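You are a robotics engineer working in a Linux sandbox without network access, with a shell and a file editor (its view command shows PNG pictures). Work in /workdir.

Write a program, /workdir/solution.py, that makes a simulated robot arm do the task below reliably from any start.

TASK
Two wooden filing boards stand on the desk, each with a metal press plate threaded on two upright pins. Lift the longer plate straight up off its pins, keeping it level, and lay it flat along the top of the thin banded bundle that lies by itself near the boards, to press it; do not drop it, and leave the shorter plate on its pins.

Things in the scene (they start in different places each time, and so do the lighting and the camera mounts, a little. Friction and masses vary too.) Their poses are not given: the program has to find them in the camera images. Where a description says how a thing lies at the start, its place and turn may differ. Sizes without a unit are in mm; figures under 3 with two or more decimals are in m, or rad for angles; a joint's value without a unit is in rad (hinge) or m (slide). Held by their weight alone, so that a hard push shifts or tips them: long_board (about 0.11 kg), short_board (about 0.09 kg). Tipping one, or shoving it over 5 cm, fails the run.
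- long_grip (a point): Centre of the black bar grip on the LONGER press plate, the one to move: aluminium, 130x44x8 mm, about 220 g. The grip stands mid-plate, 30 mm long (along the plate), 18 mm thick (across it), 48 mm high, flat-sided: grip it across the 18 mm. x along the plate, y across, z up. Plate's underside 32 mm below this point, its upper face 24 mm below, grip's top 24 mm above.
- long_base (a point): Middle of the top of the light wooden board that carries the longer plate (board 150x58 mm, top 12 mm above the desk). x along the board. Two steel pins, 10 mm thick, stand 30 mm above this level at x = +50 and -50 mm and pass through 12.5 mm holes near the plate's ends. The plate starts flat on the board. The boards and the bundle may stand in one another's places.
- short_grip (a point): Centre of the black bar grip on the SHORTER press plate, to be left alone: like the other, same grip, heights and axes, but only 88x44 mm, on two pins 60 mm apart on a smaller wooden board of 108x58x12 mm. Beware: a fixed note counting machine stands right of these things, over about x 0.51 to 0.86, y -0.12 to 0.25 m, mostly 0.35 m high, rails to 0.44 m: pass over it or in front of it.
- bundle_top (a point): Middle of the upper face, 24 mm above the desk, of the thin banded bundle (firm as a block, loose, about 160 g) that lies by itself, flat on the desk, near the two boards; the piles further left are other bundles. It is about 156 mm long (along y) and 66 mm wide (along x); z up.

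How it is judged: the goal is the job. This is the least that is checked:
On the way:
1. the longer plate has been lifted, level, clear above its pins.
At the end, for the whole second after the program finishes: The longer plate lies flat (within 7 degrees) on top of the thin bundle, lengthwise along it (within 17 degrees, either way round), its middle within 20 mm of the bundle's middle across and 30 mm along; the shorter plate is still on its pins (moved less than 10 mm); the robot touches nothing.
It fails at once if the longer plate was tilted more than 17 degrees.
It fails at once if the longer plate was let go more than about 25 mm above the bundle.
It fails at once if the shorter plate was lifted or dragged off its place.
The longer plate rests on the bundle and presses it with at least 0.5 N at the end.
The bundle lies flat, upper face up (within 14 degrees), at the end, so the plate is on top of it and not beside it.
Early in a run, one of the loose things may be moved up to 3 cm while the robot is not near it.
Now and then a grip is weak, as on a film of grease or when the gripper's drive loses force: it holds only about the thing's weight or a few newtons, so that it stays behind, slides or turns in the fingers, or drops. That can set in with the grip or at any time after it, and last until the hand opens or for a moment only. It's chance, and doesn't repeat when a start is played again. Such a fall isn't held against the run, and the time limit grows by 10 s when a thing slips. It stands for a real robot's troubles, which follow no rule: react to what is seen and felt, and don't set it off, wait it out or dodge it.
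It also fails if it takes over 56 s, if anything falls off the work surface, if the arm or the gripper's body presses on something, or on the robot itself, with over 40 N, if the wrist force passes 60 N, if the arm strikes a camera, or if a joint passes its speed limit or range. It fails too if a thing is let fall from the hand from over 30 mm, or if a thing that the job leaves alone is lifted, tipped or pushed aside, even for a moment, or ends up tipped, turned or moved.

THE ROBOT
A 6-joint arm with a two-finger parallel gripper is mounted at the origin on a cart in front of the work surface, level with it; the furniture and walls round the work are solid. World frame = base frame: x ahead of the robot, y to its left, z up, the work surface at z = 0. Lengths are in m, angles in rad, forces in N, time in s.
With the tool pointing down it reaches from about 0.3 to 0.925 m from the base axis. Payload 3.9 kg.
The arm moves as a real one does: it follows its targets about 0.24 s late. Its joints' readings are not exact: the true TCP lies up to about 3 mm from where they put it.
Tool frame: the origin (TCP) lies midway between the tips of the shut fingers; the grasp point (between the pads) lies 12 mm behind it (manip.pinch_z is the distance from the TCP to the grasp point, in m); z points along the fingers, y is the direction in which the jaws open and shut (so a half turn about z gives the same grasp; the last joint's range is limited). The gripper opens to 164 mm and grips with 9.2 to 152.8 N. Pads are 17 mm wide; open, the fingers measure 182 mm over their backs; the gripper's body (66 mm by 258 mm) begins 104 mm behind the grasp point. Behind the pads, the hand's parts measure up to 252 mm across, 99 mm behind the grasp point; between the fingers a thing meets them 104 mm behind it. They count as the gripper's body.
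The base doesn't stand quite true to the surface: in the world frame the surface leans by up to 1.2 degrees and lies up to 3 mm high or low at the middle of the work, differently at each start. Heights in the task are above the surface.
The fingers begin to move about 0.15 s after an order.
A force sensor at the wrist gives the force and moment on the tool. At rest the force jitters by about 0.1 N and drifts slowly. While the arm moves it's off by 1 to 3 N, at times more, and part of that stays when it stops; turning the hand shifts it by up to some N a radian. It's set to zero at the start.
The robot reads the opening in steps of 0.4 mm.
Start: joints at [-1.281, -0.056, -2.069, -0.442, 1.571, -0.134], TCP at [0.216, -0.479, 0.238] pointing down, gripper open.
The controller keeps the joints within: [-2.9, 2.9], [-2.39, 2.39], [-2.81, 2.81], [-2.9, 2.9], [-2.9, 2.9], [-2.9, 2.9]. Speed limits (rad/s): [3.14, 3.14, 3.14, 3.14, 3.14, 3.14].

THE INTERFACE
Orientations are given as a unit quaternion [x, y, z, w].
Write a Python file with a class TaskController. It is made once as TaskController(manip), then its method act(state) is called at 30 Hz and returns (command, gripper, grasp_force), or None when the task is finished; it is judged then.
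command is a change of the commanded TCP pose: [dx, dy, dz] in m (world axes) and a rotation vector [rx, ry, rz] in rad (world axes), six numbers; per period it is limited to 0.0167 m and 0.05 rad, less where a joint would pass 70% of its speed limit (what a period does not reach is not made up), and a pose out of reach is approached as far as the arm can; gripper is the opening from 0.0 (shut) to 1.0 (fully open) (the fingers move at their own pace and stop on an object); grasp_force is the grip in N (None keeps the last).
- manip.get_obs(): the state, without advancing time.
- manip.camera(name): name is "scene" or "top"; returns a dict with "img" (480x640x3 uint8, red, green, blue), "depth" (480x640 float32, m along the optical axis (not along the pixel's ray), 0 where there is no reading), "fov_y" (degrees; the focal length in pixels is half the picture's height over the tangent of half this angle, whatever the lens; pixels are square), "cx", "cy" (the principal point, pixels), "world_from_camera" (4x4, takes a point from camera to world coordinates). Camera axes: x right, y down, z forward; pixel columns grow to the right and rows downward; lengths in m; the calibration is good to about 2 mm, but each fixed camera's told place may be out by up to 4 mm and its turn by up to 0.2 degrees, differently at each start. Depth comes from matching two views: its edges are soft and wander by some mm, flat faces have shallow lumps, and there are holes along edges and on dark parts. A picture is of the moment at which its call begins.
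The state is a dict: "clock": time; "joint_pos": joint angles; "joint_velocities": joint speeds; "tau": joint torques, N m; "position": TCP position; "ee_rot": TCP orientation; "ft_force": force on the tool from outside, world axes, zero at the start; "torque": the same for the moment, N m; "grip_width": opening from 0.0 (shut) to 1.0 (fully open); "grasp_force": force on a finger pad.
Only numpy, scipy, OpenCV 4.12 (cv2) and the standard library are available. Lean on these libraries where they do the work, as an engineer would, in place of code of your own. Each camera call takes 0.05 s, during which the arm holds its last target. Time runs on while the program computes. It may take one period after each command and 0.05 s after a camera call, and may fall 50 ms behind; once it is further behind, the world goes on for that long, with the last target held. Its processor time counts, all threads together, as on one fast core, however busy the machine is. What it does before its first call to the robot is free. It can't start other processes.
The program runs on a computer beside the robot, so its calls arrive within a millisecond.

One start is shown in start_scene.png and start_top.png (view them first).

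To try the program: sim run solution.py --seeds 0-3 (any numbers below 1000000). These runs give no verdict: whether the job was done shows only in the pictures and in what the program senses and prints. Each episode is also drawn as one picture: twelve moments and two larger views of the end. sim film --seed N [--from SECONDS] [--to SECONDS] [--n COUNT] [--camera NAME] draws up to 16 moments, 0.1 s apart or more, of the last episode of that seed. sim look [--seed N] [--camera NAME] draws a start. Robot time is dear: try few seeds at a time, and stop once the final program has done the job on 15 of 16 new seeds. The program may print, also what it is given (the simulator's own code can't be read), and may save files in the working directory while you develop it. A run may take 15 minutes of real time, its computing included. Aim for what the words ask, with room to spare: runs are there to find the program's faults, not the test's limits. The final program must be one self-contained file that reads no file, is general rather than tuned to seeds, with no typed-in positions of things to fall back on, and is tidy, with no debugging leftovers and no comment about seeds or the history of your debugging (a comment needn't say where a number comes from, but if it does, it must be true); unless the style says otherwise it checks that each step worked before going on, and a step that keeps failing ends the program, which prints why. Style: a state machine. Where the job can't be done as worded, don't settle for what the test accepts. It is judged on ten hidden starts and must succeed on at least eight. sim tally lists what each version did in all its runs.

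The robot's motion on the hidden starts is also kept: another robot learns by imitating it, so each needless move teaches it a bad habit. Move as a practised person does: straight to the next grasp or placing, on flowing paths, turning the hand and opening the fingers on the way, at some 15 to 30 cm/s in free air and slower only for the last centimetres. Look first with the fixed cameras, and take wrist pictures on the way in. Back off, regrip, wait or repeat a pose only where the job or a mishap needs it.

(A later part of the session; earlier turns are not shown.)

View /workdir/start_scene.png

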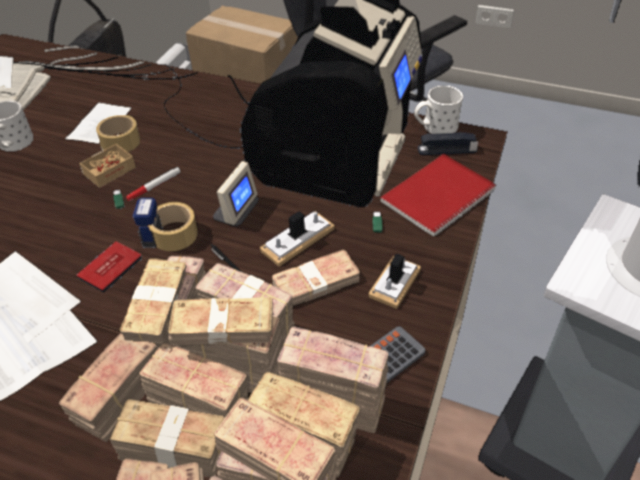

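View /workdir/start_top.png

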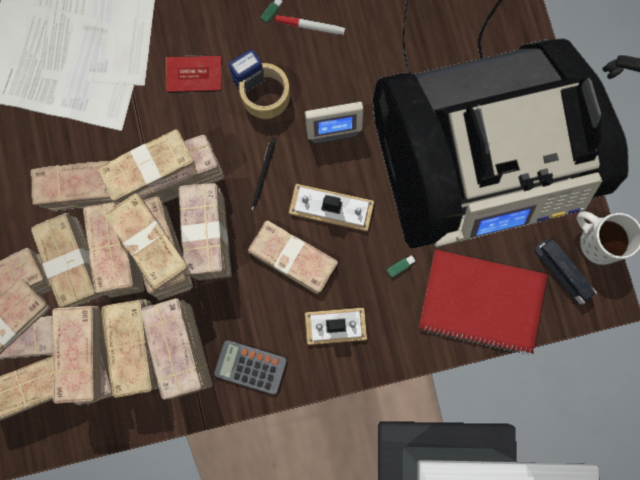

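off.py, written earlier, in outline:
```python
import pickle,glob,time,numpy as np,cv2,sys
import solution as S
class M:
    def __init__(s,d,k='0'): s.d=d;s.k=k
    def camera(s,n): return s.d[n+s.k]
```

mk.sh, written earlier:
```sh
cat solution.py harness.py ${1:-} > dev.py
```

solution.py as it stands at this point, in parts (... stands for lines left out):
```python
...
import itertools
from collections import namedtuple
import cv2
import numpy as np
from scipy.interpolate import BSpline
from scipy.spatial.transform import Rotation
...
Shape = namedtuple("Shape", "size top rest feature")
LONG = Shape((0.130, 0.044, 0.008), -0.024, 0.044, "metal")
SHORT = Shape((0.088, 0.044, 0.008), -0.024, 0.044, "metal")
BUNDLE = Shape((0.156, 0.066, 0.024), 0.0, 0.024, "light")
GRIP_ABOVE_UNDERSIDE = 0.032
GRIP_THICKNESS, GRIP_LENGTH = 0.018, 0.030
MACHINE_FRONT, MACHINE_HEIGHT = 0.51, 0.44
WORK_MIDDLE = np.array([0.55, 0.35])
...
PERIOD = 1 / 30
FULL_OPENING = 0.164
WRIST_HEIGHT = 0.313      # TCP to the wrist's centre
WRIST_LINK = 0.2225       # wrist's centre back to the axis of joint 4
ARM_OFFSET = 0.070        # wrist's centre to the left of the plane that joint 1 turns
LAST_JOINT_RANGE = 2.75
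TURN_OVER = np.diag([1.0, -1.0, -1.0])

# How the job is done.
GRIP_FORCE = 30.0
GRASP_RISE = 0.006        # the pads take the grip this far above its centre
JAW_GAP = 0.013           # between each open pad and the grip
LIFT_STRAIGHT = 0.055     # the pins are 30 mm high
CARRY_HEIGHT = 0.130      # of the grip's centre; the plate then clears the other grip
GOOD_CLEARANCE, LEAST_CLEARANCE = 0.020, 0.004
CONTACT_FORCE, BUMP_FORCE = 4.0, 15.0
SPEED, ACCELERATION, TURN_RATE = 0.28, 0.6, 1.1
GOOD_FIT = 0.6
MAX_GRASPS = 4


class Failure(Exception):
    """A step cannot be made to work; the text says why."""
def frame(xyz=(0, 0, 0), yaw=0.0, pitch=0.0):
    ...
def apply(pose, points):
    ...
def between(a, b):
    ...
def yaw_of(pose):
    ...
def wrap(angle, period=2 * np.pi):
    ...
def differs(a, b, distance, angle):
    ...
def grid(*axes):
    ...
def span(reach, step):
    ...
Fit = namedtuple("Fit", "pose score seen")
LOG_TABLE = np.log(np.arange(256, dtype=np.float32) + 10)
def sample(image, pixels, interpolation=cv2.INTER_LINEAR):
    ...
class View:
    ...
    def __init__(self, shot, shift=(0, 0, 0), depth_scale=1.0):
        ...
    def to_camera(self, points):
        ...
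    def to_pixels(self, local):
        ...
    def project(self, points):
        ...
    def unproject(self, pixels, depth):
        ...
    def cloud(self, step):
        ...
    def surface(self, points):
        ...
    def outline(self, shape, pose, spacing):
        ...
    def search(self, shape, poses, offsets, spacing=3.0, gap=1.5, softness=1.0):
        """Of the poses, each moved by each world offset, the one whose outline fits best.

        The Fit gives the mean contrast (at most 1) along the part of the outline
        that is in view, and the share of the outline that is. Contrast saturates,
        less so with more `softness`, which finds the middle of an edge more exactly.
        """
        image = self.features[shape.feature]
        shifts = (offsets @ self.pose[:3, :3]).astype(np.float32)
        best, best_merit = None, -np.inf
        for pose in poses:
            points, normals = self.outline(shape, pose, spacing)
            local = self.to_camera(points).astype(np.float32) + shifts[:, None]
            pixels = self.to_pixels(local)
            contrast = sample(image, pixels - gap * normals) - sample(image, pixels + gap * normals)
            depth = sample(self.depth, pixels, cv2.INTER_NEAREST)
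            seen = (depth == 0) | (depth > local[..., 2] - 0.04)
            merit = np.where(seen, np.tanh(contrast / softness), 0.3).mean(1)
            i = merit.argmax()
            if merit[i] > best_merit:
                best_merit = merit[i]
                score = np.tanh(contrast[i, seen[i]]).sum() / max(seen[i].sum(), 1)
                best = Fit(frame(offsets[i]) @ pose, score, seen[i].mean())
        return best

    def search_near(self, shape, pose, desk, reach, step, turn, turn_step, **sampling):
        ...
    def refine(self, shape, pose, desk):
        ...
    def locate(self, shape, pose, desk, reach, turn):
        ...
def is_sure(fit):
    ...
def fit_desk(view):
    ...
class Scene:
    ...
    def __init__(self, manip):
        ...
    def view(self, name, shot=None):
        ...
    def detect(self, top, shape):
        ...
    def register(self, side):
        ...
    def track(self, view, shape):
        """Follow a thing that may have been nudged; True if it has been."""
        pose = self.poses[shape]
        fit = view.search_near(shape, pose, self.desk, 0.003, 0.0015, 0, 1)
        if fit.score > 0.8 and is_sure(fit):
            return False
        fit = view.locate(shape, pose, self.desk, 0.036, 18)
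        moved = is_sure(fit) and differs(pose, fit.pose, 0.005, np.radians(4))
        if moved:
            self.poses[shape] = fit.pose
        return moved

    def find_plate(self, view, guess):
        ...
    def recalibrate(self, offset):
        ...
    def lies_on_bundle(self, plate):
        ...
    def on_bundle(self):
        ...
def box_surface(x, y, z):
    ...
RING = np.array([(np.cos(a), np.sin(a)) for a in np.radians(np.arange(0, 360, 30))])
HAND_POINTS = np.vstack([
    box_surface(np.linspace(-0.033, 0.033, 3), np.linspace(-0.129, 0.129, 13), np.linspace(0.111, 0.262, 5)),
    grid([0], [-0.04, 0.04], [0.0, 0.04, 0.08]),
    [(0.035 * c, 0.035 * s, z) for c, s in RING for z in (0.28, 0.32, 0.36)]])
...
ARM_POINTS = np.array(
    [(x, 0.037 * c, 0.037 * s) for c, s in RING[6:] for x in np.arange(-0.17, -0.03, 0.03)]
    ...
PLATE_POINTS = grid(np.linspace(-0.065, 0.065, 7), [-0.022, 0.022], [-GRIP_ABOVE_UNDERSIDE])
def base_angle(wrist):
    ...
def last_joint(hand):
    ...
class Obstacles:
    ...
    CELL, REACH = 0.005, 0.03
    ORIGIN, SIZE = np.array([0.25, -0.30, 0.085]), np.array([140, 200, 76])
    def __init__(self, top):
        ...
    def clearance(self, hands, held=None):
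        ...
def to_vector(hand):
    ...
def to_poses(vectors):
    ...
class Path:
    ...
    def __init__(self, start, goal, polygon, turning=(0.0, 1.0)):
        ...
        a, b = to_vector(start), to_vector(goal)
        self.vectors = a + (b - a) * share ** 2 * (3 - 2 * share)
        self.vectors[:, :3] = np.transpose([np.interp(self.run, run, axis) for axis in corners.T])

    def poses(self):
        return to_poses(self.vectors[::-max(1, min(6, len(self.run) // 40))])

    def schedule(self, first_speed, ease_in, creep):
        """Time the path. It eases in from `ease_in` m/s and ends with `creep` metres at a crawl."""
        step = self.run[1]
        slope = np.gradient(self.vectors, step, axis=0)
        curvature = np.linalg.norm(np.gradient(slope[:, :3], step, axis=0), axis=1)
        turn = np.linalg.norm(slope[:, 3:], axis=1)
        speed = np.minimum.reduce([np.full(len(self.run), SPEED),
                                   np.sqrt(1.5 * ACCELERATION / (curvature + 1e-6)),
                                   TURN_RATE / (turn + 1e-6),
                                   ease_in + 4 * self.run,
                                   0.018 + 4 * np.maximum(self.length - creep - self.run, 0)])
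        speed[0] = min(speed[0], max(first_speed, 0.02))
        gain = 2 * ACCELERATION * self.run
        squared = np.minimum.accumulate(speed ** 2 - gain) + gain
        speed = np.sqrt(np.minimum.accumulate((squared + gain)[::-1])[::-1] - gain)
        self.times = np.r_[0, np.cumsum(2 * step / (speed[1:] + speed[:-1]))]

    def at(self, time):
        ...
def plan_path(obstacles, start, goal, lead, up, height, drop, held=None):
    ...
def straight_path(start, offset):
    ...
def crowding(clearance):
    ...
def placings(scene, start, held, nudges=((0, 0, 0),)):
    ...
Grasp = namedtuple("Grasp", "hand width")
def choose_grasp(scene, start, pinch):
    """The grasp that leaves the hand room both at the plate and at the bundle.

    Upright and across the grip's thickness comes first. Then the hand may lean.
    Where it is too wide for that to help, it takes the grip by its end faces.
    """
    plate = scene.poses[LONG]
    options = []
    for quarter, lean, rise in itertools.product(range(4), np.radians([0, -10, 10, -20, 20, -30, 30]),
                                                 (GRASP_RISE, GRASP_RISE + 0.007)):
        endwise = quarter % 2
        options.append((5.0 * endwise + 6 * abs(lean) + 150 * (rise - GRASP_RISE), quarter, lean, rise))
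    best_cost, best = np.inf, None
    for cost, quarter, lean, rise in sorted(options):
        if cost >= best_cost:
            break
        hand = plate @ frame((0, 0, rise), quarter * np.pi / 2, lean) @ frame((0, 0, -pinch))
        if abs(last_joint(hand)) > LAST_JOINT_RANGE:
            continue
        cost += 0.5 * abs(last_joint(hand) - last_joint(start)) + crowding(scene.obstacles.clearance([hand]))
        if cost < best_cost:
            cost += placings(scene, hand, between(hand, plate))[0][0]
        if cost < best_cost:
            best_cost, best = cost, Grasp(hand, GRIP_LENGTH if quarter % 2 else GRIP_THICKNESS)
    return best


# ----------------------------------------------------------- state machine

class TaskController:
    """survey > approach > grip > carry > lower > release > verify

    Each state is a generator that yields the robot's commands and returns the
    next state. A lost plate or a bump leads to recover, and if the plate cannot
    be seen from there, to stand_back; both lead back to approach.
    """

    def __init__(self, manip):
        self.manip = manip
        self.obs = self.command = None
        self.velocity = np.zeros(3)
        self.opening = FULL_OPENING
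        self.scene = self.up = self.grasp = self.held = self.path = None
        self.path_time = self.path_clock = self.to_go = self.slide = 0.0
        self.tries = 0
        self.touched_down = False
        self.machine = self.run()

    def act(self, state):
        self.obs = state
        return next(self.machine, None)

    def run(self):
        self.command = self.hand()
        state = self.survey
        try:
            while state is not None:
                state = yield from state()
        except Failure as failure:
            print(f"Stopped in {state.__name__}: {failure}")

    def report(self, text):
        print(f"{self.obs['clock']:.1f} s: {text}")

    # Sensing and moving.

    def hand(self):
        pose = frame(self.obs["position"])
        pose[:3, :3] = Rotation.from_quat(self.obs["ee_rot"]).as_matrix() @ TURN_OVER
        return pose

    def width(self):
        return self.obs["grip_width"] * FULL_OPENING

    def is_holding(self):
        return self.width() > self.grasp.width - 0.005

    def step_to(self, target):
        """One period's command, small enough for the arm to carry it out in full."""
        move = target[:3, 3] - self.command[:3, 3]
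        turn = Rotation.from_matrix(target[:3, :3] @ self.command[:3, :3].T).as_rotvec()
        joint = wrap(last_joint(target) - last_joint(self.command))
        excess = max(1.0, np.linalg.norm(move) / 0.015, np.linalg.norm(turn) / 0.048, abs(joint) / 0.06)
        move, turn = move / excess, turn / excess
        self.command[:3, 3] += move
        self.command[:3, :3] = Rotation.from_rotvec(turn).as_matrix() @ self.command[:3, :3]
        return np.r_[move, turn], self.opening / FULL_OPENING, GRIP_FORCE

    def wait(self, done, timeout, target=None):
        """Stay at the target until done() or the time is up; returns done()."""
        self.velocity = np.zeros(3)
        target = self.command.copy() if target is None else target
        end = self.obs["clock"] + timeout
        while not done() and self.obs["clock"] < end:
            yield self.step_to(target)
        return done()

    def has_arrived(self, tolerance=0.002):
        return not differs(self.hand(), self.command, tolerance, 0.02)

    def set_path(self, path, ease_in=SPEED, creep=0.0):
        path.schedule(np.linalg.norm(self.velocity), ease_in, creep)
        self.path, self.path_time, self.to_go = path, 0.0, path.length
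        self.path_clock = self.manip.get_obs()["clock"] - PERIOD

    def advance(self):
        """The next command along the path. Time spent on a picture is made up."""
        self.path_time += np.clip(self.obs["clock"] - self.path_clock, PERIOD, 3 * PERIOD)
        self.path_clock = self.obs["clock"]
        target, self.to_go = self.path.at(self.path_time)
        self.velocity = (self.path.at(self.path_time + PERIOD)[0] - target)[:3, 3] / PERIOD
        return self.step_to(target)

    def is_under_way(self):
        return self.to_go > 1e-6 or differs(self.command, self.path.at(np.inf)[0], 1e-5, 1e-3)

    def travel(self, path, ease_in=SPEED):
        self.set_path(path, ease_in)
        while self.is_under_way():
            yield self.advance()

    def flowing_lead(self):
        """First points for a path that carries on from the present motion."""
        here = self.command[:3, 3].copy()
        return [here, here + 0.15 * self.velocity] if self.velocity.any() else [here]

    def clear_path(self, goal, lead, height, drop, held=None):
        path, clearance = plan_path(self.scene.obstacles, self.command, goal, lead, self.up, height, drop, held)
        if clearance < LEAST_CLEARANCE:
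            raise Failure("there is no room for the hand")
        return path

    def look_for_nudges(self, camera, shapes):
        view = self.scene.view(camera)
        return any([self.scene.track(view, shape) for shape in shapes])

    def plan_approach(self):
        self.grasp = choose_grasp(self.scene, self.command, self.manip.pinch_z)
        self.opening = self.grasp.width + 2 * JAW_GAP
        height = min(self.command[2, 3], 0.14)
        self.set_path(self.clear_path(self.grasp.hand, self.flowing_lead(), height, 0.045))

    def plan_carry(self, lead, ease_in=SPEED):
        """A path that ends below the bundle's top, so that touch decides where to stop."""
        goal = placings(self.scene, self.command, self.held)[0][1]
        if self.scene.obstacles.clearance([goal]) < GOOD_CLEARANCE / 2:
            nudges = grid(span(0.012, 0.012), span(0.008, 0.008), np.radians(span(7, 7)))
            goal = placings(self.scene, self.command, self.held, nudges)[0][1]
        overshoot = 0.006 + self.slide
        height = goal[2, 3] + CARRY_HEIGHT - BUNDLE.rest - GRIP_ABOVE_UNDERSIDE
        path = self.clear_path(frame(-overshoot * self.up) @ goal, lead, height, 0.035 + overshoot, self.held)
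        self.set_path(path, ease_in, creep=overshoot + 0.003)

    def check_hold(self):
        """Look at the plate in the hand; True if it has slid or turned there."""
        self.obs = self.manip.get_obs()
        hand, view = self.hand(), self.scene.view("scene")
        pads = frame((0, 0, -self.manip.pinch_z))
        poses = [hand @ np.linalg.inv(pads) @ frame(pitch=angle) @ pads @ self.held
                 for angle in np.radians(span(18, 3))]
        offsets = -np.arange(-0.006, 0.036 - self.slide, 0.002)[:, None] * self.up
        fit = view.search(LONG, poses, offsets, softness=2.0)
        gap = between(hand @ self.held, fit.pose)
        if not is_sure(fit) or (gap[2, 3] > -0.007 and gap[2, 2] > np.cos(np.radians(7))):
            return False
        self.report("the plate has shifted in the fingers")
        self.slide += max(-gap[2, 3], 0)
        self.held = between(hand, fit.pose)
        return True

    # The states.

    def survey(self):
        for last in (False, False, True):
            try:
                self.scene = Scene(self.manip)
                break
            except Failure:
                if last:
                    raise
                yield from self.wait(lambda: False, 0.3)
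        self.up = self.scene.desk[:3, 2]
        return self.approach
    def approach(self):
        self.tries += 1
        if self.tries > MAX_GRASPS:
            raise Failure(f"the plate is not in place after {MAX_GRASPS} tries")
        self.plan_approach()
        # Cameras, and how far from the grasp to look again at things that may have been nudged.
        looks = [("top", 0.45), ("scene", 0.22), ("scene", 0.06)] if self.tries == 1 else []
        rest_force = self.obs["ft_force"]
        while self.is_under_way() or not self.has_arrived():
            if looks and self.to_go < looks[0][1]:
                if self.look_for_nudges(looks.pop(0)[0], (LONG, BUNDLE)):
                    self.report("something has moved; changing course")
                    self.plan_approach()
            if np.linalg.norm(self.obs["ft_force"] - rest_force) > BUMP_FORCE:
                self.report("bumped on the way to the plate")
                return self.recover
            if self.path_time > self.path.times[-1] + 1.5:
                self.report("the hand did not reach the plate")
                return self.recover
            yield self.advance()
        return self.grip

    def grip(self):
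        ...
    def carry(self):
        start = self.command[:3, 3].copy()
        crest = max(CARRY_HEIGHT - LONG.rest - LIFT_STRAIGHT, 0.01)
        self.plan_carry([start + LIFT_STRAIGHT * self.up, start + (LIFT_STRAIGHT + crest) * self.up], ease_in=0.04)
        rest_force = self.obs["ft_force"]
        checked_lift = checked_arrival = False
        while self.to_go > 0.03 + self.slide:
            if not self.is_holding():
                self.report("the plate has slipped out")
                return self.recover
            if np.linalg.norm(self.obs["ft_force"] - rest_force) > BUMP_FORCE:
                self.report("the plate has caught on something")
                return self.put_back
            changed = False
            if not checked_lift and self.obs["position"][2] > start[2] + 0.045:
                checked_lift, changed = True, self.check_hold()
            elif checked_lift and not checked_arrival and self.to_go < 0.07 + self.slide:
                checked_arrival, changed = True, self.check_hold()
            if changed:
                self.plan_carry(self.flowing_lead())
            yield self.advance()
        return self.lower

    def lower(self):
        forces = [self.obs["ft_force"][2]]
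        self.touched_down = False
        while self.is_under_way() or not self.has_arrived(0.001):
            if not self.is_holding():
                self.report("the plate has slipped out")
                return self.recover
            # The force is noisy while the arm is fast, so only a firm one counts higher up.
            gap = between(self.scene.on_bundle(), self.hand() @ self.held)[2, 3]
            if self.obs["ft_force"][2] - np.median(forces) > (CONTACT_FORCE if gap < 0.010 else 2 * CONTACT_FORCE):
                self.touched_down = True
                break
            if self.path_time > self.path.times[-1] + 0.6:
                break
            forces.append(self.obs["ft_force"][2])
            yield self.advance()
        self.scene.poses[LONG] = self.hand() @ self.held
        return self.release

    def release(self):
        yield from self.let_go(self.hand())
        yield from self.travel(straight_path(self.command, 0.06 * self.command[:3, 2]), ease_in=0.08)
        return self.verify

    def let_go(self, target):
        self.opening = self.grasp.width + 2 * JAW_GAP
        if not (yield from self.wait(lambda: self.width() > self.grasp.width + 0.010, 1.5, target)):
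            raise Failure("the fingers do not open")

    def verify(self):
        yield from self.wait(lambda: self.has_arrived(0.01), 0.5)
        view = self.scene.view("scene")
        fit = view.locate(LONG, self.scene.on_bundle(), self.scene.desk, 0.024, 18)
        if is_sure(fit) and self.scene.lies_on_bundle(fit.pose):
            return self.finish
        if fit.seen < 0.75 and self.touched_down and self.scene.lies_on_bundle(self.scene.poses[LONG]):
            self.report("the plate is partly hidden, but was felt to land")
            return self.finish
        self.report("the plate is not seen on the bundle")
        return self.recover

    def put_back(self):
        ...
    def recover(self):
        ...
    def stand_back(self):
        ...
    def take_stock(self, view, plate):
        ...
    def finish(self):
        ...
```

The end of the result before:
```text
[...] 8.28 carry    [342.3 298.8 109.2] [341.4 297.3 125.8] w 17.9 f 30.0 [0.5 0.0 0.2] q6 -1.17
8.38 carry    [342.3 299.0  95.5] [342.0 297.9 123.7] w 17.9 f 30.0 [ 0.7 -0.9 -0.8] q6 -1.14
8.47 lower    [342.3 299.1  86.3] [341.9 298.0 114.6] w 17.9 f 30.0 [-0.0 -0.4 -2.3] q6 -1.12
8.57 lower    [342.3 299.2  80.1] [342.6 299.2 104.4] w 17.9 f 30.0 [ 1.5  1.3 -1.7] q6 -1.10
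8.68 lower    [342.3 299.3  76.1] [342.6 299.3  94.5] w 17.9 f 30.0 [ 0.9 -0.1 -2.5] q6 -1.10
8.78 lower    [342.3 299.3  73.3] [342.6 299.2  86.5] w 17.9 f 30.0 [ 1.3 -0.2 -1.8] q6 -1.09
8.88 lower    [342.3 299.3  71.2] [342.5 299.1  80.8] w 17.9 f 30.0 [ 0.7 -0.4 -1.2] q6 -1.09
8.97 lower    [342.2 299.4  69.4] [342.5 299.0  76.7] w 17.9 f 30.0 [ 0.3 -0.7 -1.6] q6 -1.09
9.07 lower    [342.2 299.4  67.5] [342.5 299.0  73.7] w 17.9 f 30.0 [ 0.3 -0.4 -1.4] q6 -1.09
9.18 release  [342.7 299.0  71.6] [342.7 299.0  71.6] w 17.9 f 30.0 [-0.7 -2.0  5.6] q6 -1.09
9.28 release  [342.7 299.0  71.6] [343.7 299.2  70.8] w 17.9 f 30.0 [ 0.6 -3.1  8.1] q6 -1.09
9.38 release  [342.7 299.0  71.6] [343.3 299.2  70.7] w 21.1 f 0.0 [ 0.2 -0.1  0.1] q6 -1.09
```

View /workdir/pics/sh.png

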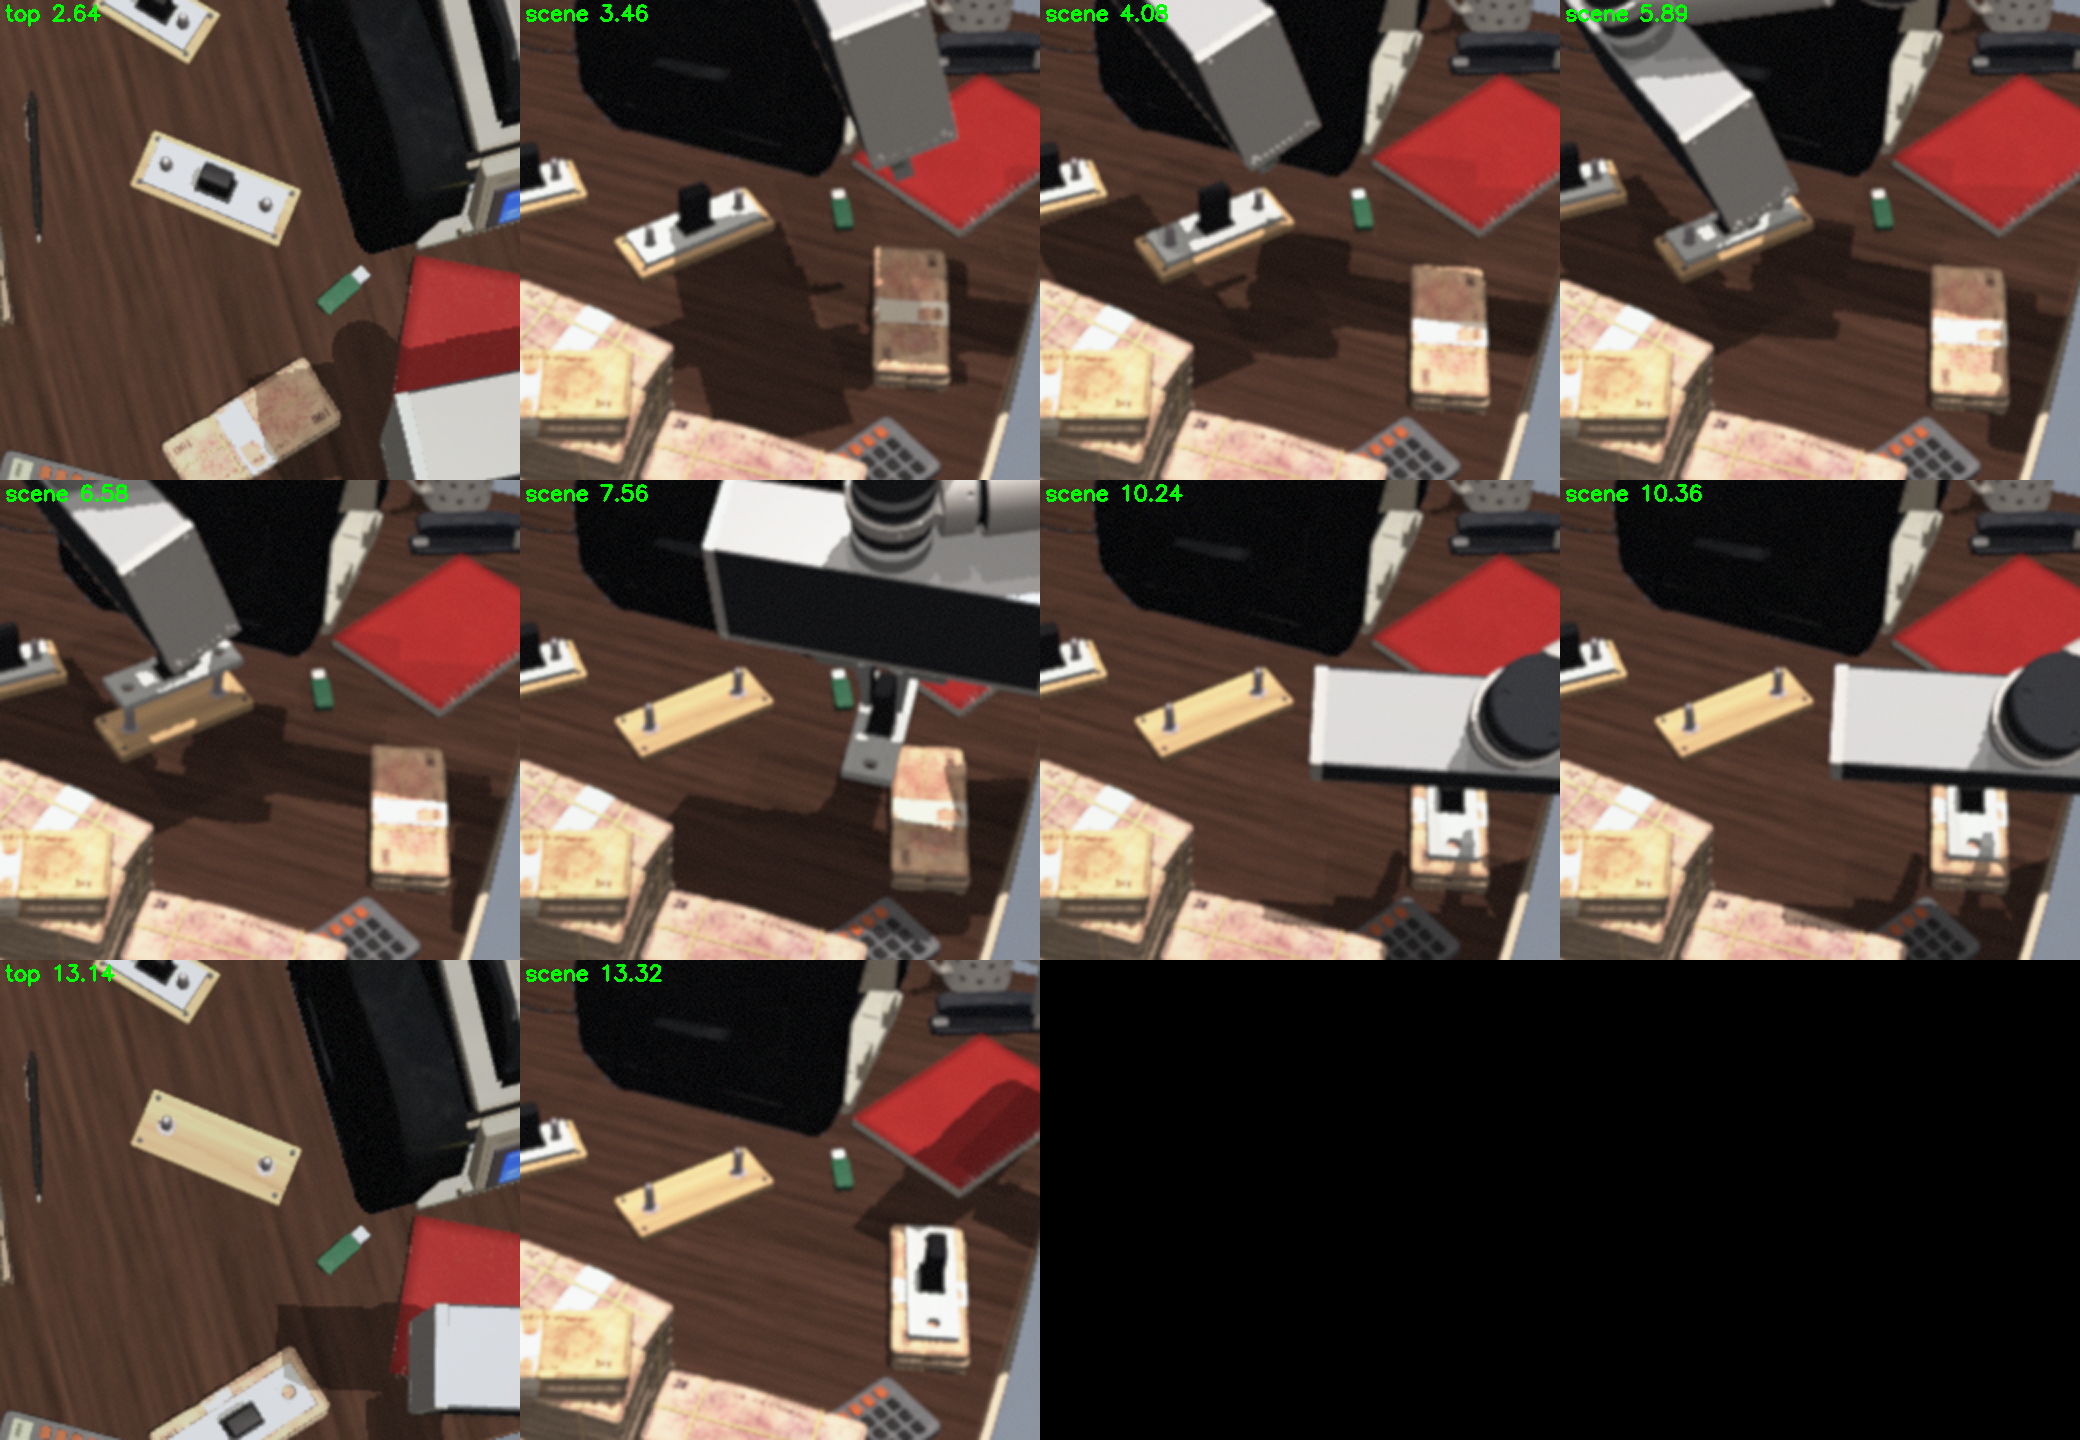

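```bash
cd /workdir; cat > ih.py <<'E'
import pickle,numpy as np,cv2,sys
import solution as S
from off import draw
np.set_printoptions(precision=3,suppress=True,linewidth=200)
log,sh=pickle.load(open('data/r315592.pkl','rb'))
for n,st,c,r in log[::2]:
    if 5.7<st['clock']<9.6: print('%.2f'%st['clock'],n,st['ft_force'],st['torque'],np.degrees(S.to_vector(c)[3:]).round(1))
class M:
    def camera(s,n): return sh[0][2] if n=='top' else sh[1][2]
sc=S.Scene(M())
def hand(o):
    p=S.frame(o['position']); p[:3,:3]=S.Rotation.from_quat(o['ee_rot']).as_matrix()@S.TURN_OVER; return p
held=S.between(hand(sh[5][1]),sc.poses[S.LONG]); sc.recalibrate(np.array([-.0013,.0005,0]))
ims=[]
for i in (6,7):
    v=sc.view('scene',sh[i][2]); p=hand(sh[i][1])@held
    img=cv2.resize(sh[i][2]['img'][...,::-1],None,fx=2,fy=2,interpolation=cv2.INTER_CUBIC); draw(v,img,S.LONG,p,(0,255,0)); ims.append(cv2.resize(img[340:600,540:900],None,fx=2.5,fy=2.5))
    print(v.search(S.LONG,[p],np.zeros((1,3)))[1:])
cv2.imwrite('pics/ih.png',np.hstack(ims))
E
python3 ih.py
```

View /workdir/pics/ih.png

View /workdir/pics/part_0_5.png

```text
5.76 grip [ 0.495 -1.188 -0.083] [ 0.685 -0.367  0.061] [66.9 19.3  0.5]
5.83 grip [ 0.472 -1.192  0.197] [ 0.678 -0.358  0.06 ] [66.9 19.3  0.5]
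5.89 carry [ 0.303 -1.29   0.813] [ 0.541 -0.285  0.049] [66.9 19.3  0.5]
6.01 carry [ 0.396 -1.034  0.881] [ 0.589 -0.3    0.051] [66.9 19.3  0.5]
6.08 carry [ 1.575 -0.63  -0.05 ] [ 0.756 -0.558  0.1  ] [66.9 19.3  0.5]
6.14 carry [ 0.032 -0.602 -2.861] [ 0.854 -0.39   0.018] [66.9 19.3  0.5]
6.21 carry [-0.143 -0.681 -3.074] [ 0.933 -0.416  0.002] [66.9 19.3  0.5]
6.28 carry [-0.201  0.036 -2.829] [ 0.857 -0.453  0.042] [66.9 19.3  0.5]
6.34 carry [ 0.562 -0.778 -2.827] [ 0.898 -0.449  0.018] [66.9 19.3  0.5]
6.41 carry [ 0.637 -1.088 -2.789] [ 0.87  -0.432  0.021] [67.  19.3  0.5]
6.47 carry [ 0.868 -1.289 -2.737] [ 0.853 -0.453  0.049] [67.4 19.3  0.5]
6.54 carry [ 1.436 -0.524 -2.582] [ 0.845 -0.472  0.053] [68.3 19.3  0.4]
6.66 carry [ 2.543 -0.642  0.305] [ 0.749 -0.416  0.058] [71.3 19.3  0.4]
6.72 carry [ 2.299 -1.191  1.16 ] [ 0.823 -0.655  0.121] [75.4 19.3  0.3]
6.79 carry [ 3.057 -1.957 -1.658] [ 0.769 -0.79   0.153] [79.5 19.3  0.3]
6.86 carry [ 2.712  0.773 -2.756] [ 0.802 -0.512  0.083] [83.7 19.3  0.2]
6.92 carry [ 0.457 -0.402 -1.943] [ 0.846 -0.384  0.044] [87.9 19.3  0.1]
6.99 carry [ 1.078  0.659 -1.646] [ 0.892 -0.268  0.033] [92.2 19.2  0.1]
7.06 carry [-0.106 -0.046 -0.006] [ 0.895 -0.174  0.031] [96.4 19.2  0. ]
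7.12 carry [-1.088 -1.568 -0.629] [ 0.906 -0.125  0.043] [100.6  19.2  -0.1]
7.19 carry [-0.859  0.36  -0.168] [ 0.902 -0.056  0.023] [104.8  19.2  -0.1]
7.26 carry [ 0.781 -2.097 -0.674] [0.899 0.019 0.045] [109.   19.2  -0.2]
7.33 carry [ 0.409 -0.535 -0.25 ] [0.908 0.074 0.043] [113.1  19.2  -0.2]
7.39 carry [ 2.246 -3.235 -1.45 ] [0.896 0.111 0.054] [116.4  19.2  -0.3]
7.46 carry [ 1.794 -2.22  -0.712] [0.861 0.184 0.071] [118.6  19.2  -0.3]
7.53 carry [-1.066 -1.391  0.003] [0.812 0.348 0.028] [120.   19.2  -0.3]
7.64 carry [-1.737 -1.236 -1.497] [ 0.811  0.618 -0.042] [120.1  20.6  -0.4]
7.71 carry [-0.73  -2.348 -1.234] [ 0.691  0.598 -0.032] [120.2  21.6  -0.4]
7.78 carry [ 0.138 -0.496 -0.736] [0.793 0.495 0.014] [120.2  22.8  -0.4]
7.84 carry [-1.368 -1.971 -2.971] [ 0.794  0.627 -0.012] [120.4  24.9  -0.4]
7.91 carry [ 0.139 -2.108 -3.246] [ 0.822  0.705 -0.044] [120.5  27.9  -0.4]
7.97 carry [ 0.441 -0.782 -2.557] [0.875 0.6   0.009] [120.7  30.3  -0.4]
8.04 carry [ 0.489 -0.062 -2.933] [ 0.956  0.67  -0.019] [120.8  31.8  -0.4]
8.11 carry [ 0.872 -0.935 -2.115] [ 1.066  0.675 -0.001] [120.9  33.1  -0.4]
8.18 carry [ 0.18  -0.686 -0.985] [1.108 0.677 0.028] [121.   34.7  -0.4]
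8.24 carry [ 0.316  0.101 -0.537] [1.138 0.695 0.012] [121.1  36.4  -0.4]
8.31 carry [ 0.553 -0.053  0.577] [1.153 0.683 0.031] [121.1  37.2  -0.4]
8.38 carry [ 0.661 -0.865 -0.843] [1.243 0.742 0.042] [121.1  37.2  -0.4]
8.44 lower [ 0.164  0.314 -1.118] [1.372 0.839 0.031] [121.1  37.2  -0.4]
8.51 lower [-0.441  0.225 -1.561] [1.436 0.883 0.045] [121.1  37.2  -0.4]
8.57 lower [ 1.481  1.307 -1.695] [1.488 0.886 0.044] [121.1  37.2  -0.4]
8.64 lower [ 0.678  0.551 -2.024] [1.482 0.905 0.057] [121.1  37.2  -0.4]
8.71 lower [ 1.506 -0.946 -2.205] [1.503 0.909 0.044] [121.1  37.2  -0.4]
8.78 lower [ 1.336 -0.228 -1.8  ] [1.49  0.931 0.014] [121.1  37.2  -0.4]
8.84 lower [ 0.539 -0.141 -1.768] [1.456 0.918 0.03 ] [121.1  37.2  -0.4]
8.91 lower [ 0.276 -0.53  -2.093] [1.483 0.93  0.026] [121.1  37.2  -0.4]
8.97 lower [ 0.27  -0.698 -1.645] [1.472 0.899 0.041] [121.1  37.2  -0.4]
9.04 lower [-0.012  0.012 -1.514] [1.464 0.913 0.027] [121.1  37.2  -0.4]
9.11 lower [ 0.137  0.207 -1.241] [1.467 0.908 0.04 ] [121.1  37.2  -0.4]
9.18 release [-0.678 -2.047  5.617] [ 0.384  0.746 -0.162] [121.1  37.2  -0.5]
9.24 release [ 0.402 -2.914  8.931] [-0.155  0.307 -0.1  ] [121.1  37.2  -0.5]
9.31 release [ 0.342 -2.211  8.439] [ 0.01   0.352 -0.067] [121.1  37.2  -0.5]
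9.38 release [ 0.192 -0.077  0.117] [1.221 0.791 0.009] [121.1  37.2  -0.5]
9.44 release [ 0.036 -0.416  0.173] [1.205 0.78  0.024] [121.1  37.2  -0.5]
9.51 release [ 0.173 -0.684  0.254] [1.208 0.762 0.031] [121.1  37.2  -0.5]
9.57 release [ 0.239 -0.409  0.087] [1.246 0.744 0.039] [121.1  37.2  -0.5]
(np.float64(0.9319171905517578), np.float64(0.7924528301886793))
(np.float64(0.7010782877604167), np.float64(0.8653846153846154))
```

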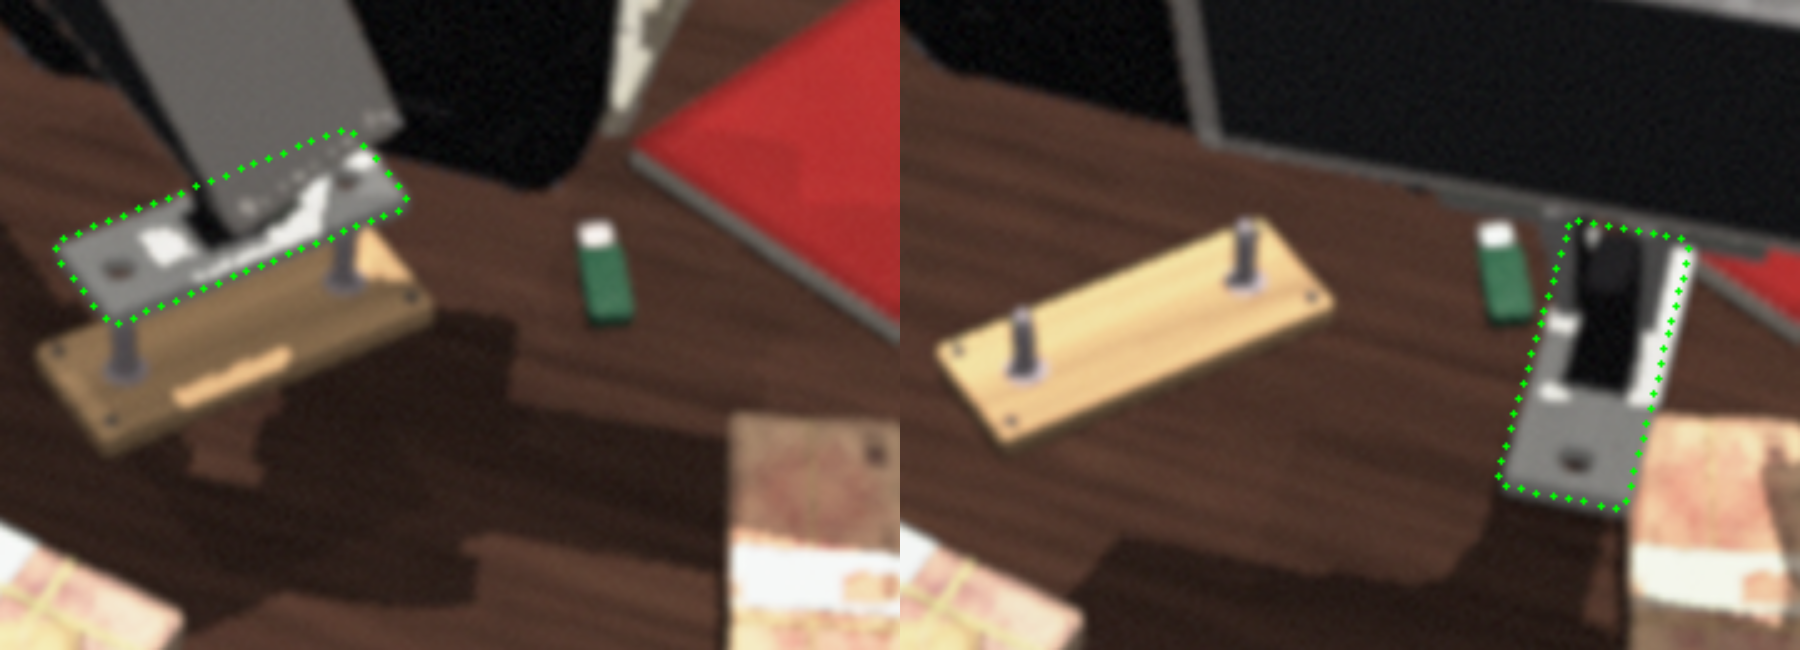

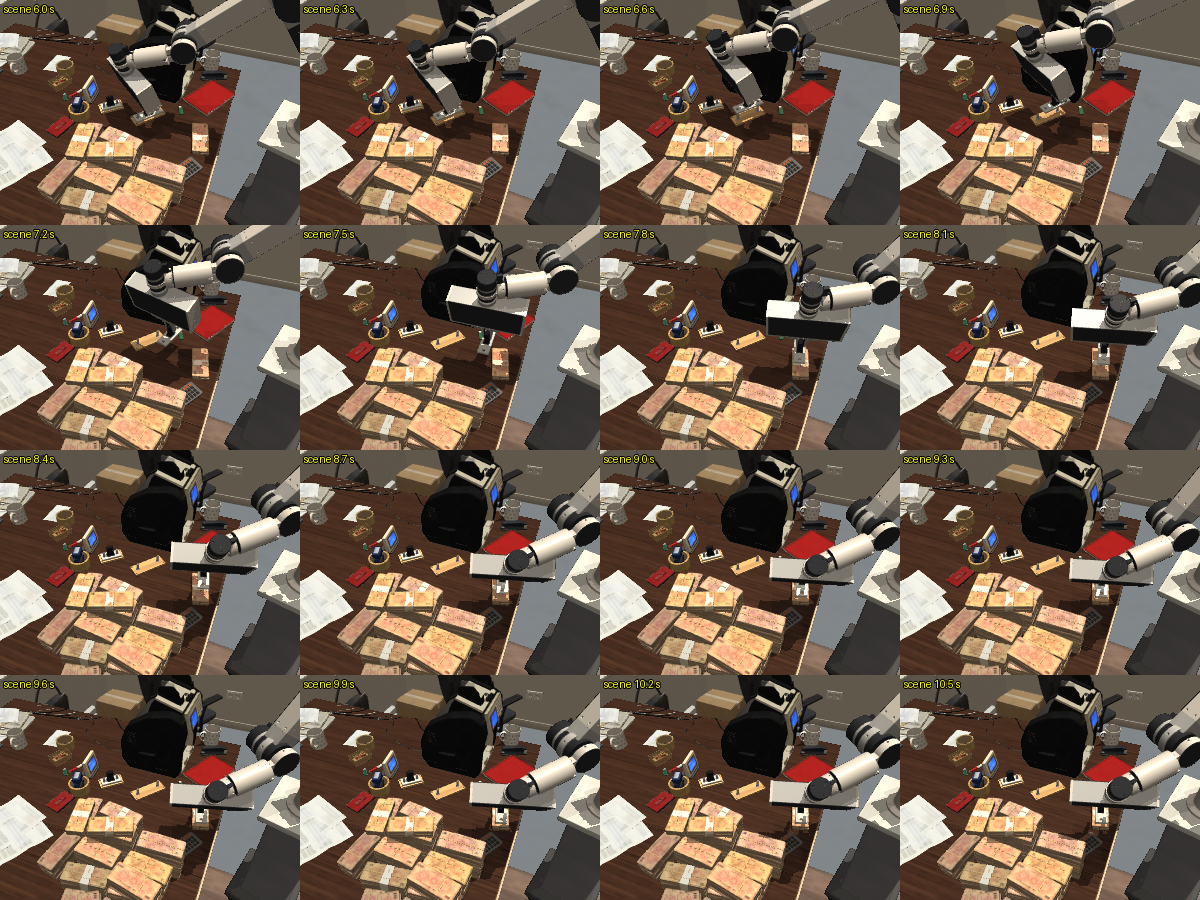

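```bash
cd /workdir; python3 - <<'E'
s=open('solution.py').read()
def rep(a,b):
    global s
    assert s.count(a)==1,(s.count(a),a)
    s=s.replace(a,b)
def block(start,end,new):
    global s
    i=s.index(start); j=s.index(end,i); s=s[:i]+new+s[j:]
rep("GRIP_FORCE = 30.0\n","GRIP_FORCE = 20.0\n")
rep("SPEED, ACCELERATION, TURN_RATE = 0.28, 0.6, 1.1","SPEED, CRAWL, ACCELERATION, TURN_RATE = 0.28, 0.016, 0.6, 1.1\nOVERSHOOT = 0.006         # the way down ends this far below the bundle's top; touch stops it sooner")
rep("merit = np.where(seen, np.tanh(contrast / softness), 0.3).mean(1)","merit = np.tanh(np.where(seen, contrast, 0.6) / softness).mean(1)")
block("        fit = view.search_near(shape, pose, self.desk, 0.003","        if moved:",'''        stay = view.search_near(shape, pose, self.desk, 0.003, 0.0015, 2, 2)
        if stay.score > 0.93:
            return False
        fit = view.locate(shape, pose, self.desk, 0.036, 18)
        moved = is_sure(fit) and fit.score > stay.score + 0.07 and differs(pose, fit.pose, 0.005, np.radians(4))
''')
rep('''    def schedule(self, first_speed, ease_in, creep):
        """Time the path. It eases in from `ease_in` m/s and ends with `creep` metres at a crawl."""''','''    def schedule(self, first_speed, ease_in, ease_out, creep):
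        """Time the path. It eases in and out at the given speeds, and holds the latter for `creep` metres."""''')
rep("0.018 + 4 * np.maximum","ease_out + 4 * np.maximum")
rep("speed[0] = min(speed[0], max(first_speed, 0.02))","speed[[0, -1]] = np.minimum(speed[[0, -1]], [max(first_speed, CRAWL), CRAWL])")
rep('''    def set_path(self, path, ease_in=SPEED, creep=0.0):
        path.schedule(np.linalg.norm(self.velocity), ease_in, creep)''','''    def set_path(self, path, ease_in=SPEED, ease_out=SPEED, creep=0.0):
        path.schedule(np.linalg.norm(self.velocity), ease_in, ease_out, creep)''')
block("    def look_for_nudges","    # The states.",'''    def plan_approach(self):
        self.grasp = choose_grasp(self.scene, self.command, self.manip.pinch_z)
        self.opening = self.grasp.width + 2 * JAW_GAP
        height = min(self.command[2, 3], 0.14)
        self.set_path(self.clear_path(self.grasp.hand, self.flowing_lead(), height, 0.045), ease_out=2 * CRAWL)

    def grasp_still_suits(self, camera):
        """Look for things that have been nudged, and see whether that spoils the chosen grasp."""
        view = self.scene.view(camera)
        plate_moved, bundle_moved = self.scene.track(view, LONG), self.scene.track(view, BUNDLE)
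        if plate_moved or not bundle_moved:
            return not plate_moved
        goal = placings(self.scene, self.grasp.hand, between(self.grasp.hand, self.scene.poses[LONG]))[0][1]
        return self.scene.obstacles.clearance([goal]) > 0.75 * GOOD_CLEARANCE

    def creep(self):
        """The last stretch of the way down, in which the plate may touch the bundle."""
        return OVERSHOOT + self.slide + 0.004

    def plan_carry(self, lead, ease_in=SPEED):
        goal = placings(self.scene, self.command, self.held)[0][1]
        if self.scene.obstacles.clearance([goal]) < GOOD_CLEARANCE / 2:
            nudges = grid(span(0.012, 0.012), span(0.008, 0.008), np.radians(span(7, 7)))
            goal = placings(self.scene, self.command, self.held, nudges)[0][1]
        height = goal[2, 3] + self.slide + CARRY_HEIGHT - BUNDLE.rest - GRIP_ABOVE_UNDERSIDE
        drop = OVERSHOOT + self.slide + 0.035
        path = self.clear_path(frame(-OVERSHOOT * self.up) @ goal, lead, height, drop, self.held)
        self.set_path(path, ease_in, CRAWL, self.creep())

    def look_at_hold(self):
        """Measure how far the plate has slid down in the fingers; returns the view and whether it has."""
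        self.obs = self.manip.get_obs()
        plate, view = self.hand() @ self.held, self.scene.view("scene")
        fit = view.search(LONG, [plate], -np.arange(-0.006, 0.036, 0.002)[:, None] * self.up, softness=2.0)
        slide = -between(plate, fit.pose)[2, 3]
        has_slid = is_sure(fit) and slide > self.slide + 0.007
        if has_slid:
            self.report(f"the plate hangs {1000 * slide:.0f} mm lower in the fingers")
            self.slide = slide
        return view, has_slid

''')
rep('''                if self.look_for_nudges(looks.pop(0)[0], (LONG, BUNDLE)):
''','''                if not self.grasp_still_suits(looks.pop(0)[0]):
''')
block("            changed = False\n","            yield self.advance()\n        return self.lower",'''            if not checked_lift and self.obs["position"][2] > start[2] + 0.045:
                checked_lift = True
                view, has_slid = self.look_at_hold()
                if self.scene.track(view, BUNDLE) or has_slid:
                    self.plan_carry(self.flowing_lead())
            elif not checked_arrival and self.to_go < 0.06 + self.creep():
                checked_arrival = True
                if self.look_at_hold()[1]:      # the same way down, but slow from higher up
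                    self.path.schedule(SPEED, SPEED, CRAWL, self.creep())
                    self.path_time = np.interp(self.path.length - self.to_go, self.path.run, self.path.times)
''')
rep("gap = between(self.scene.on_bundle(), self.hand() @ self.held)[2, 3]","gap = between(self.scene.on_bundle(), self.hand() @ self.held)[2, 3] - self.slide")
rep('''        self.scene.poses[LONG] = self.hand() @ self.held
        return self.release''','''        return self.release''')
block("    def release(self):","    def let_go",'''    def release(self):
        hand = self.hand()
        self.scene.poses[LONG], self.held = frame(-self.slide * self.up) @ hand @ self.held, None
        yield from self.let_go(hand)
        yield from self.travel(straight_path(self.command, 0.06 * self.up), ease_in=0.08)
        return self.verify

''')
block("        fit = view.locate(LONG, self.scene.on_bundle()","        self.report(\"the plate is not seen",'''        fit = view.refine(LONG, self.scene.poses[LONG], self.scene.desk)
        if fit.seen > 0.4 and fit.score > GOOD_FIT and self.scene.lies_on_bundle(fit.pose):
            return self.finish
        if fit.seen < 0.6 and self.touched_down and self.scene.lies_on_bundle(self.scene.poses[LONG]):
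            self.report("the plate is partly hidden, but was felt to land")
            return self.finish
''')
rep("self.has_arrived(0.01), 0.5)\n        view = self.scene.view(\"scene\")\n        fit","self.has_arrived(0.015), 0.5)\n        view = self.scene.view(\"scene\")\n        fit")
open('solution.py','w').write(s)
E
sh mk.sh; sim run dev.py --seeds 5,19,20,24,25,28,31,39 | grep -v drawn
```

```text
seed 5: ran (11.07 s, 0.17 s of it while the program computed)
  peaks (forces smoothed over 0.04 s; joint_speed as a share of its limit): {'wrist_N': 14.59, 'joint_speed': 0.31}
  printed:
       moved 0.156 [-28.   12.5   0.2] 0.7
       grasp w 0.018 [0.599 0.312 0.038 1.167 0.336 0.008] clr 0.022
       recal [-0.6  0.3  0. ]
       inhand 0.94 0.79 [-0.  0. -2.] tilt 0
       inhand 0.94 0.83 [-0.  0. -8.] tilt 0
    7.0 s: the plate hangs 8 mm lower in the fingers
       touched True dz 1.8 clr 0.030
       onbundle [-7.   1.7 -6.2] 0.0
    9.5 s: the plate lies on the bundle
       id 315592 survey@0.0 approach@0.0 grip@5.0 carry@5.4 lower@7.2 release@8.6 verify@9.4 finish@9.5
seed 19: ran (9.9 s, 0.13 s of it while the program computed)
  peaks (forces smoothed over 0.04 s; joint_speed as a share of its limit): {'wrist_N': 11.51, 'joint_speed': 0.34}
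  printed:
       grasp w 0.03 [ 0.382  0.278  0.037 -0.713 -0.176  0.014] clr 0.030
       moved 0.156 [18.  14.5  0.3] 0.0
       recal [-1.  -1.1 -0. ]
       inhand 0.85 0.90 [ 0.  0. -4.] tilt 0
       inhand 0.77 0.96 [-0.  0. -4.] tilt 0
       touched True dz 0.5 clr 0.030
       onbundle [1.2 0.6 0.5] 0.7
    8.3 s: the plate lies on the bundle
       id 303397 survey@0.0 approach@0.0 grip@4.2 carry@4.5 lower@6.5 release@7.4 verify@8.3 finish@8.3
seed 20: ran (11.53 s, 0.17 s of it while the program computed)
  peaks (forces smoothed over 0.04 s; joint_speed as a share of its limit): {'wrist_N': 23.42, 'joint_speed': 0.26}
  printed:
       moved 0.156 [23.5 -0.5  0.3] 0.0
    3.6 s: something has moved; changing course
       grasp w 0.018 [ 0.577  0.406  0.04   2.059  0.19  -0.005] clr 0.030
       recal [3.4 1.8 0. ]
       inhand 0.88 0.90 [ 0. -0.  0.] tilt 0
       inhand 0.95 0.85 [-0.  0. -2.] tilt 0
       touched True dz 2.5 clr 0.021
       onbundle [ 2.4 -3.6  2.5] -0.6
    9.9 s: the plate lies on the bundle
       id 328650 survey@0.0 approach@0.0 grip@6.0 carry@6.4 lower@8.2 release@9.0 verify@9.9 finish@9.9
seed 24: ran (10.88 s, 0.18 s of it while the program computed)
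  peaks (forces smoothed over 0.04 s; joint_speed as a share of its limit): {'wrist_N': 14.59, 'joint_speed': 0.38}
  printed:
       moved 0.156 [-10.  -28.5  -0.5] 0.0
       grasp w 0.018 [ 0.601  0.329  0.046  1.209  0.158 -0.005] clr 0.027
       recal [ 4.4 -1.7  0. ]
       inhand 0.93 0.81 [-0. -0. -2.] tilt 0
       inhand 0.96 0.83 [-0.  0. -6.] tilt 0
       touched True dz 1.3 clr 0.030
       onbundle [1.5 2.4 1.3] 0.0
    9.3 s: the plate lies on the bundle
       id 321082 survey@0.0 approach@0.0 grip@5.4 carry@5.8 lower@7.5 release@8.4 verify@9.2 finish@9.3
seed 25: ran (10.59 s, 0.12 s of it while the program computed)
  peaks (forces smoothed over 0.04 s; joint_speed as a share of its limit): {'wrist_N': 10.46, 'joint_speed': 0.32}
  printed:
       moved 0.156 [ 15.  -13.   -0.2] -1.3
       grasp w 0.018 [0.464 0.264 0.04  1.583 0.004 0.016] clr 0.027
       recal [ 6.   0.1 -0.1]
       inhand 0.89 0.83 [ 0. -0.  0.] tilt 0
       inhand 0.89 0.87 [-0. -0.  0.] tilt 0
       touched True dz 0.5 clr 0.030
       onbundle [0.1 2.7 0.5] -0.0
    9.0 s: the plate lies on the bundle
       id 342210 survey@0.0 approach@0.0 grip@4.7 carry@5.1 lower@7.2 release@8.1 verify@9.0 finish@9.0
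seed 28: ran (10.41 s, 0.11 s of it while the program computed)
  peaks (forces smoothed over 0.04 s; joint_speed as a share of its limit): {'wrist_N': 11.11, 'joint_speed': 0.3}
  printed:
       moved 0.156 [-20.   13.5  -0.2] -0.6
       grasp w 0.03 [ 0.403  0.388  0.037 -0.302 -0.008  0.004] clr 0.030
       recal [-0.5 -1.5 -0. ]
       inhand 0.91 0.84 [ 0. -0.  0.] tilt 0
       inhand 0.82 0.87 [0. 0. 0.] tilt 0
       touched True dz 0.8 clr 0.030
       onbundle [-1.6 -1.3  0.8] -0.7
    8.8 s: the plate lies on the bundle
       id 296250 survey@0.0 approach@0.0 grip@4.5 carry@4.9 lower@7.0 release@7.9 verify@8.8 finish@8.8
seed 31: ran (19.37 s, 0.24 s of it while the program computed)
  peaks (forces smoothed over 0.04 s; joint_speed as a share of its limit): {'wrist_N': 23.55, 'joint_speed': 0.33}
  printed:
       moved 0.156 [-15.5   7.   -0.3] 0.0
       grasp w 0.03 [ 0.503  0.389  0.038  0.419 -0.194 -0.003] clr 0.030
       recal [ 0.2 -0.4  0. ]
    5.7 s: the plate has slipped out
       onbundle [-43.3 155.8   7.9] 69.2
       grasp w 0.03 [ 0.493  0.401  0.059  0.401 -0.188 -0.434] clr 0.015
    8.0 s: the fingers have no firm hold of the grip
       onbundle [-41.3 138.6 -13.1] 74.0
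       grasp w 0.03 [ 0.505  0.391  0.037  0.407 -0.194 -0.002] clr 0.030
       recal [-0.4  0.8 -0. ]
       inhand 0.89 0.71 [ 0. -0. -2.] tilt 0
       inhand 0.77 0.89 [ 0. -0.  0.] tilt 0
       touched True dz 0.1 clr 0.027
       onbundle [ 4.5 -0.2  0.1] 0.0
    17.8 s: the plate lies on the bundle
       id 281292 survey@0.0 approach@0.0 grip@4.7 carry@5.1 recover@5.7 approach@6.2 grip@7.5 recover@8.0 stand_back@9.0 approach@10.9 grip@13.5 carry@13.9 lower@15.9 release@16.9 verify@17.7 finish@17.8
seed 39: ran (20.96 s, 0.14 s of it while the program computed)
  peaks (forces smoothed over 0.04 s; joint_speed as a share of its limit): {'wrist_N': 2.14, 'joint_speed': 0.31}
  printed:
    5.6 s: the hand did not reach the plate
       moved 0.156 [ -0.5 -28.5  -0.3] -0.0
       onbundle [ 49.9 151.8  -4.4] -70.8
    8.8 s: the hand did not reach the plate
       onbundle [ 52.2 154.7   5.8] -76.0
    11.9 s: the hand did not reach the plate
       onbundle [ 40.7 167.4 -11.8] -67.3
    18.7 s: the hand did not reach the plate
       onbundle [ 48.5 156.5  -4.1] -69.6
    STOPPED approach the plate is not in place after 4 tries
       id 309011 survey@0.0 approach@0.0 recover@5.6 approach@6.4 recover@8.8 approach@9.6 recover@11.9 stand_back@12.6 approach@14.9 recover@18.7 approach@19.6
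8 run
```

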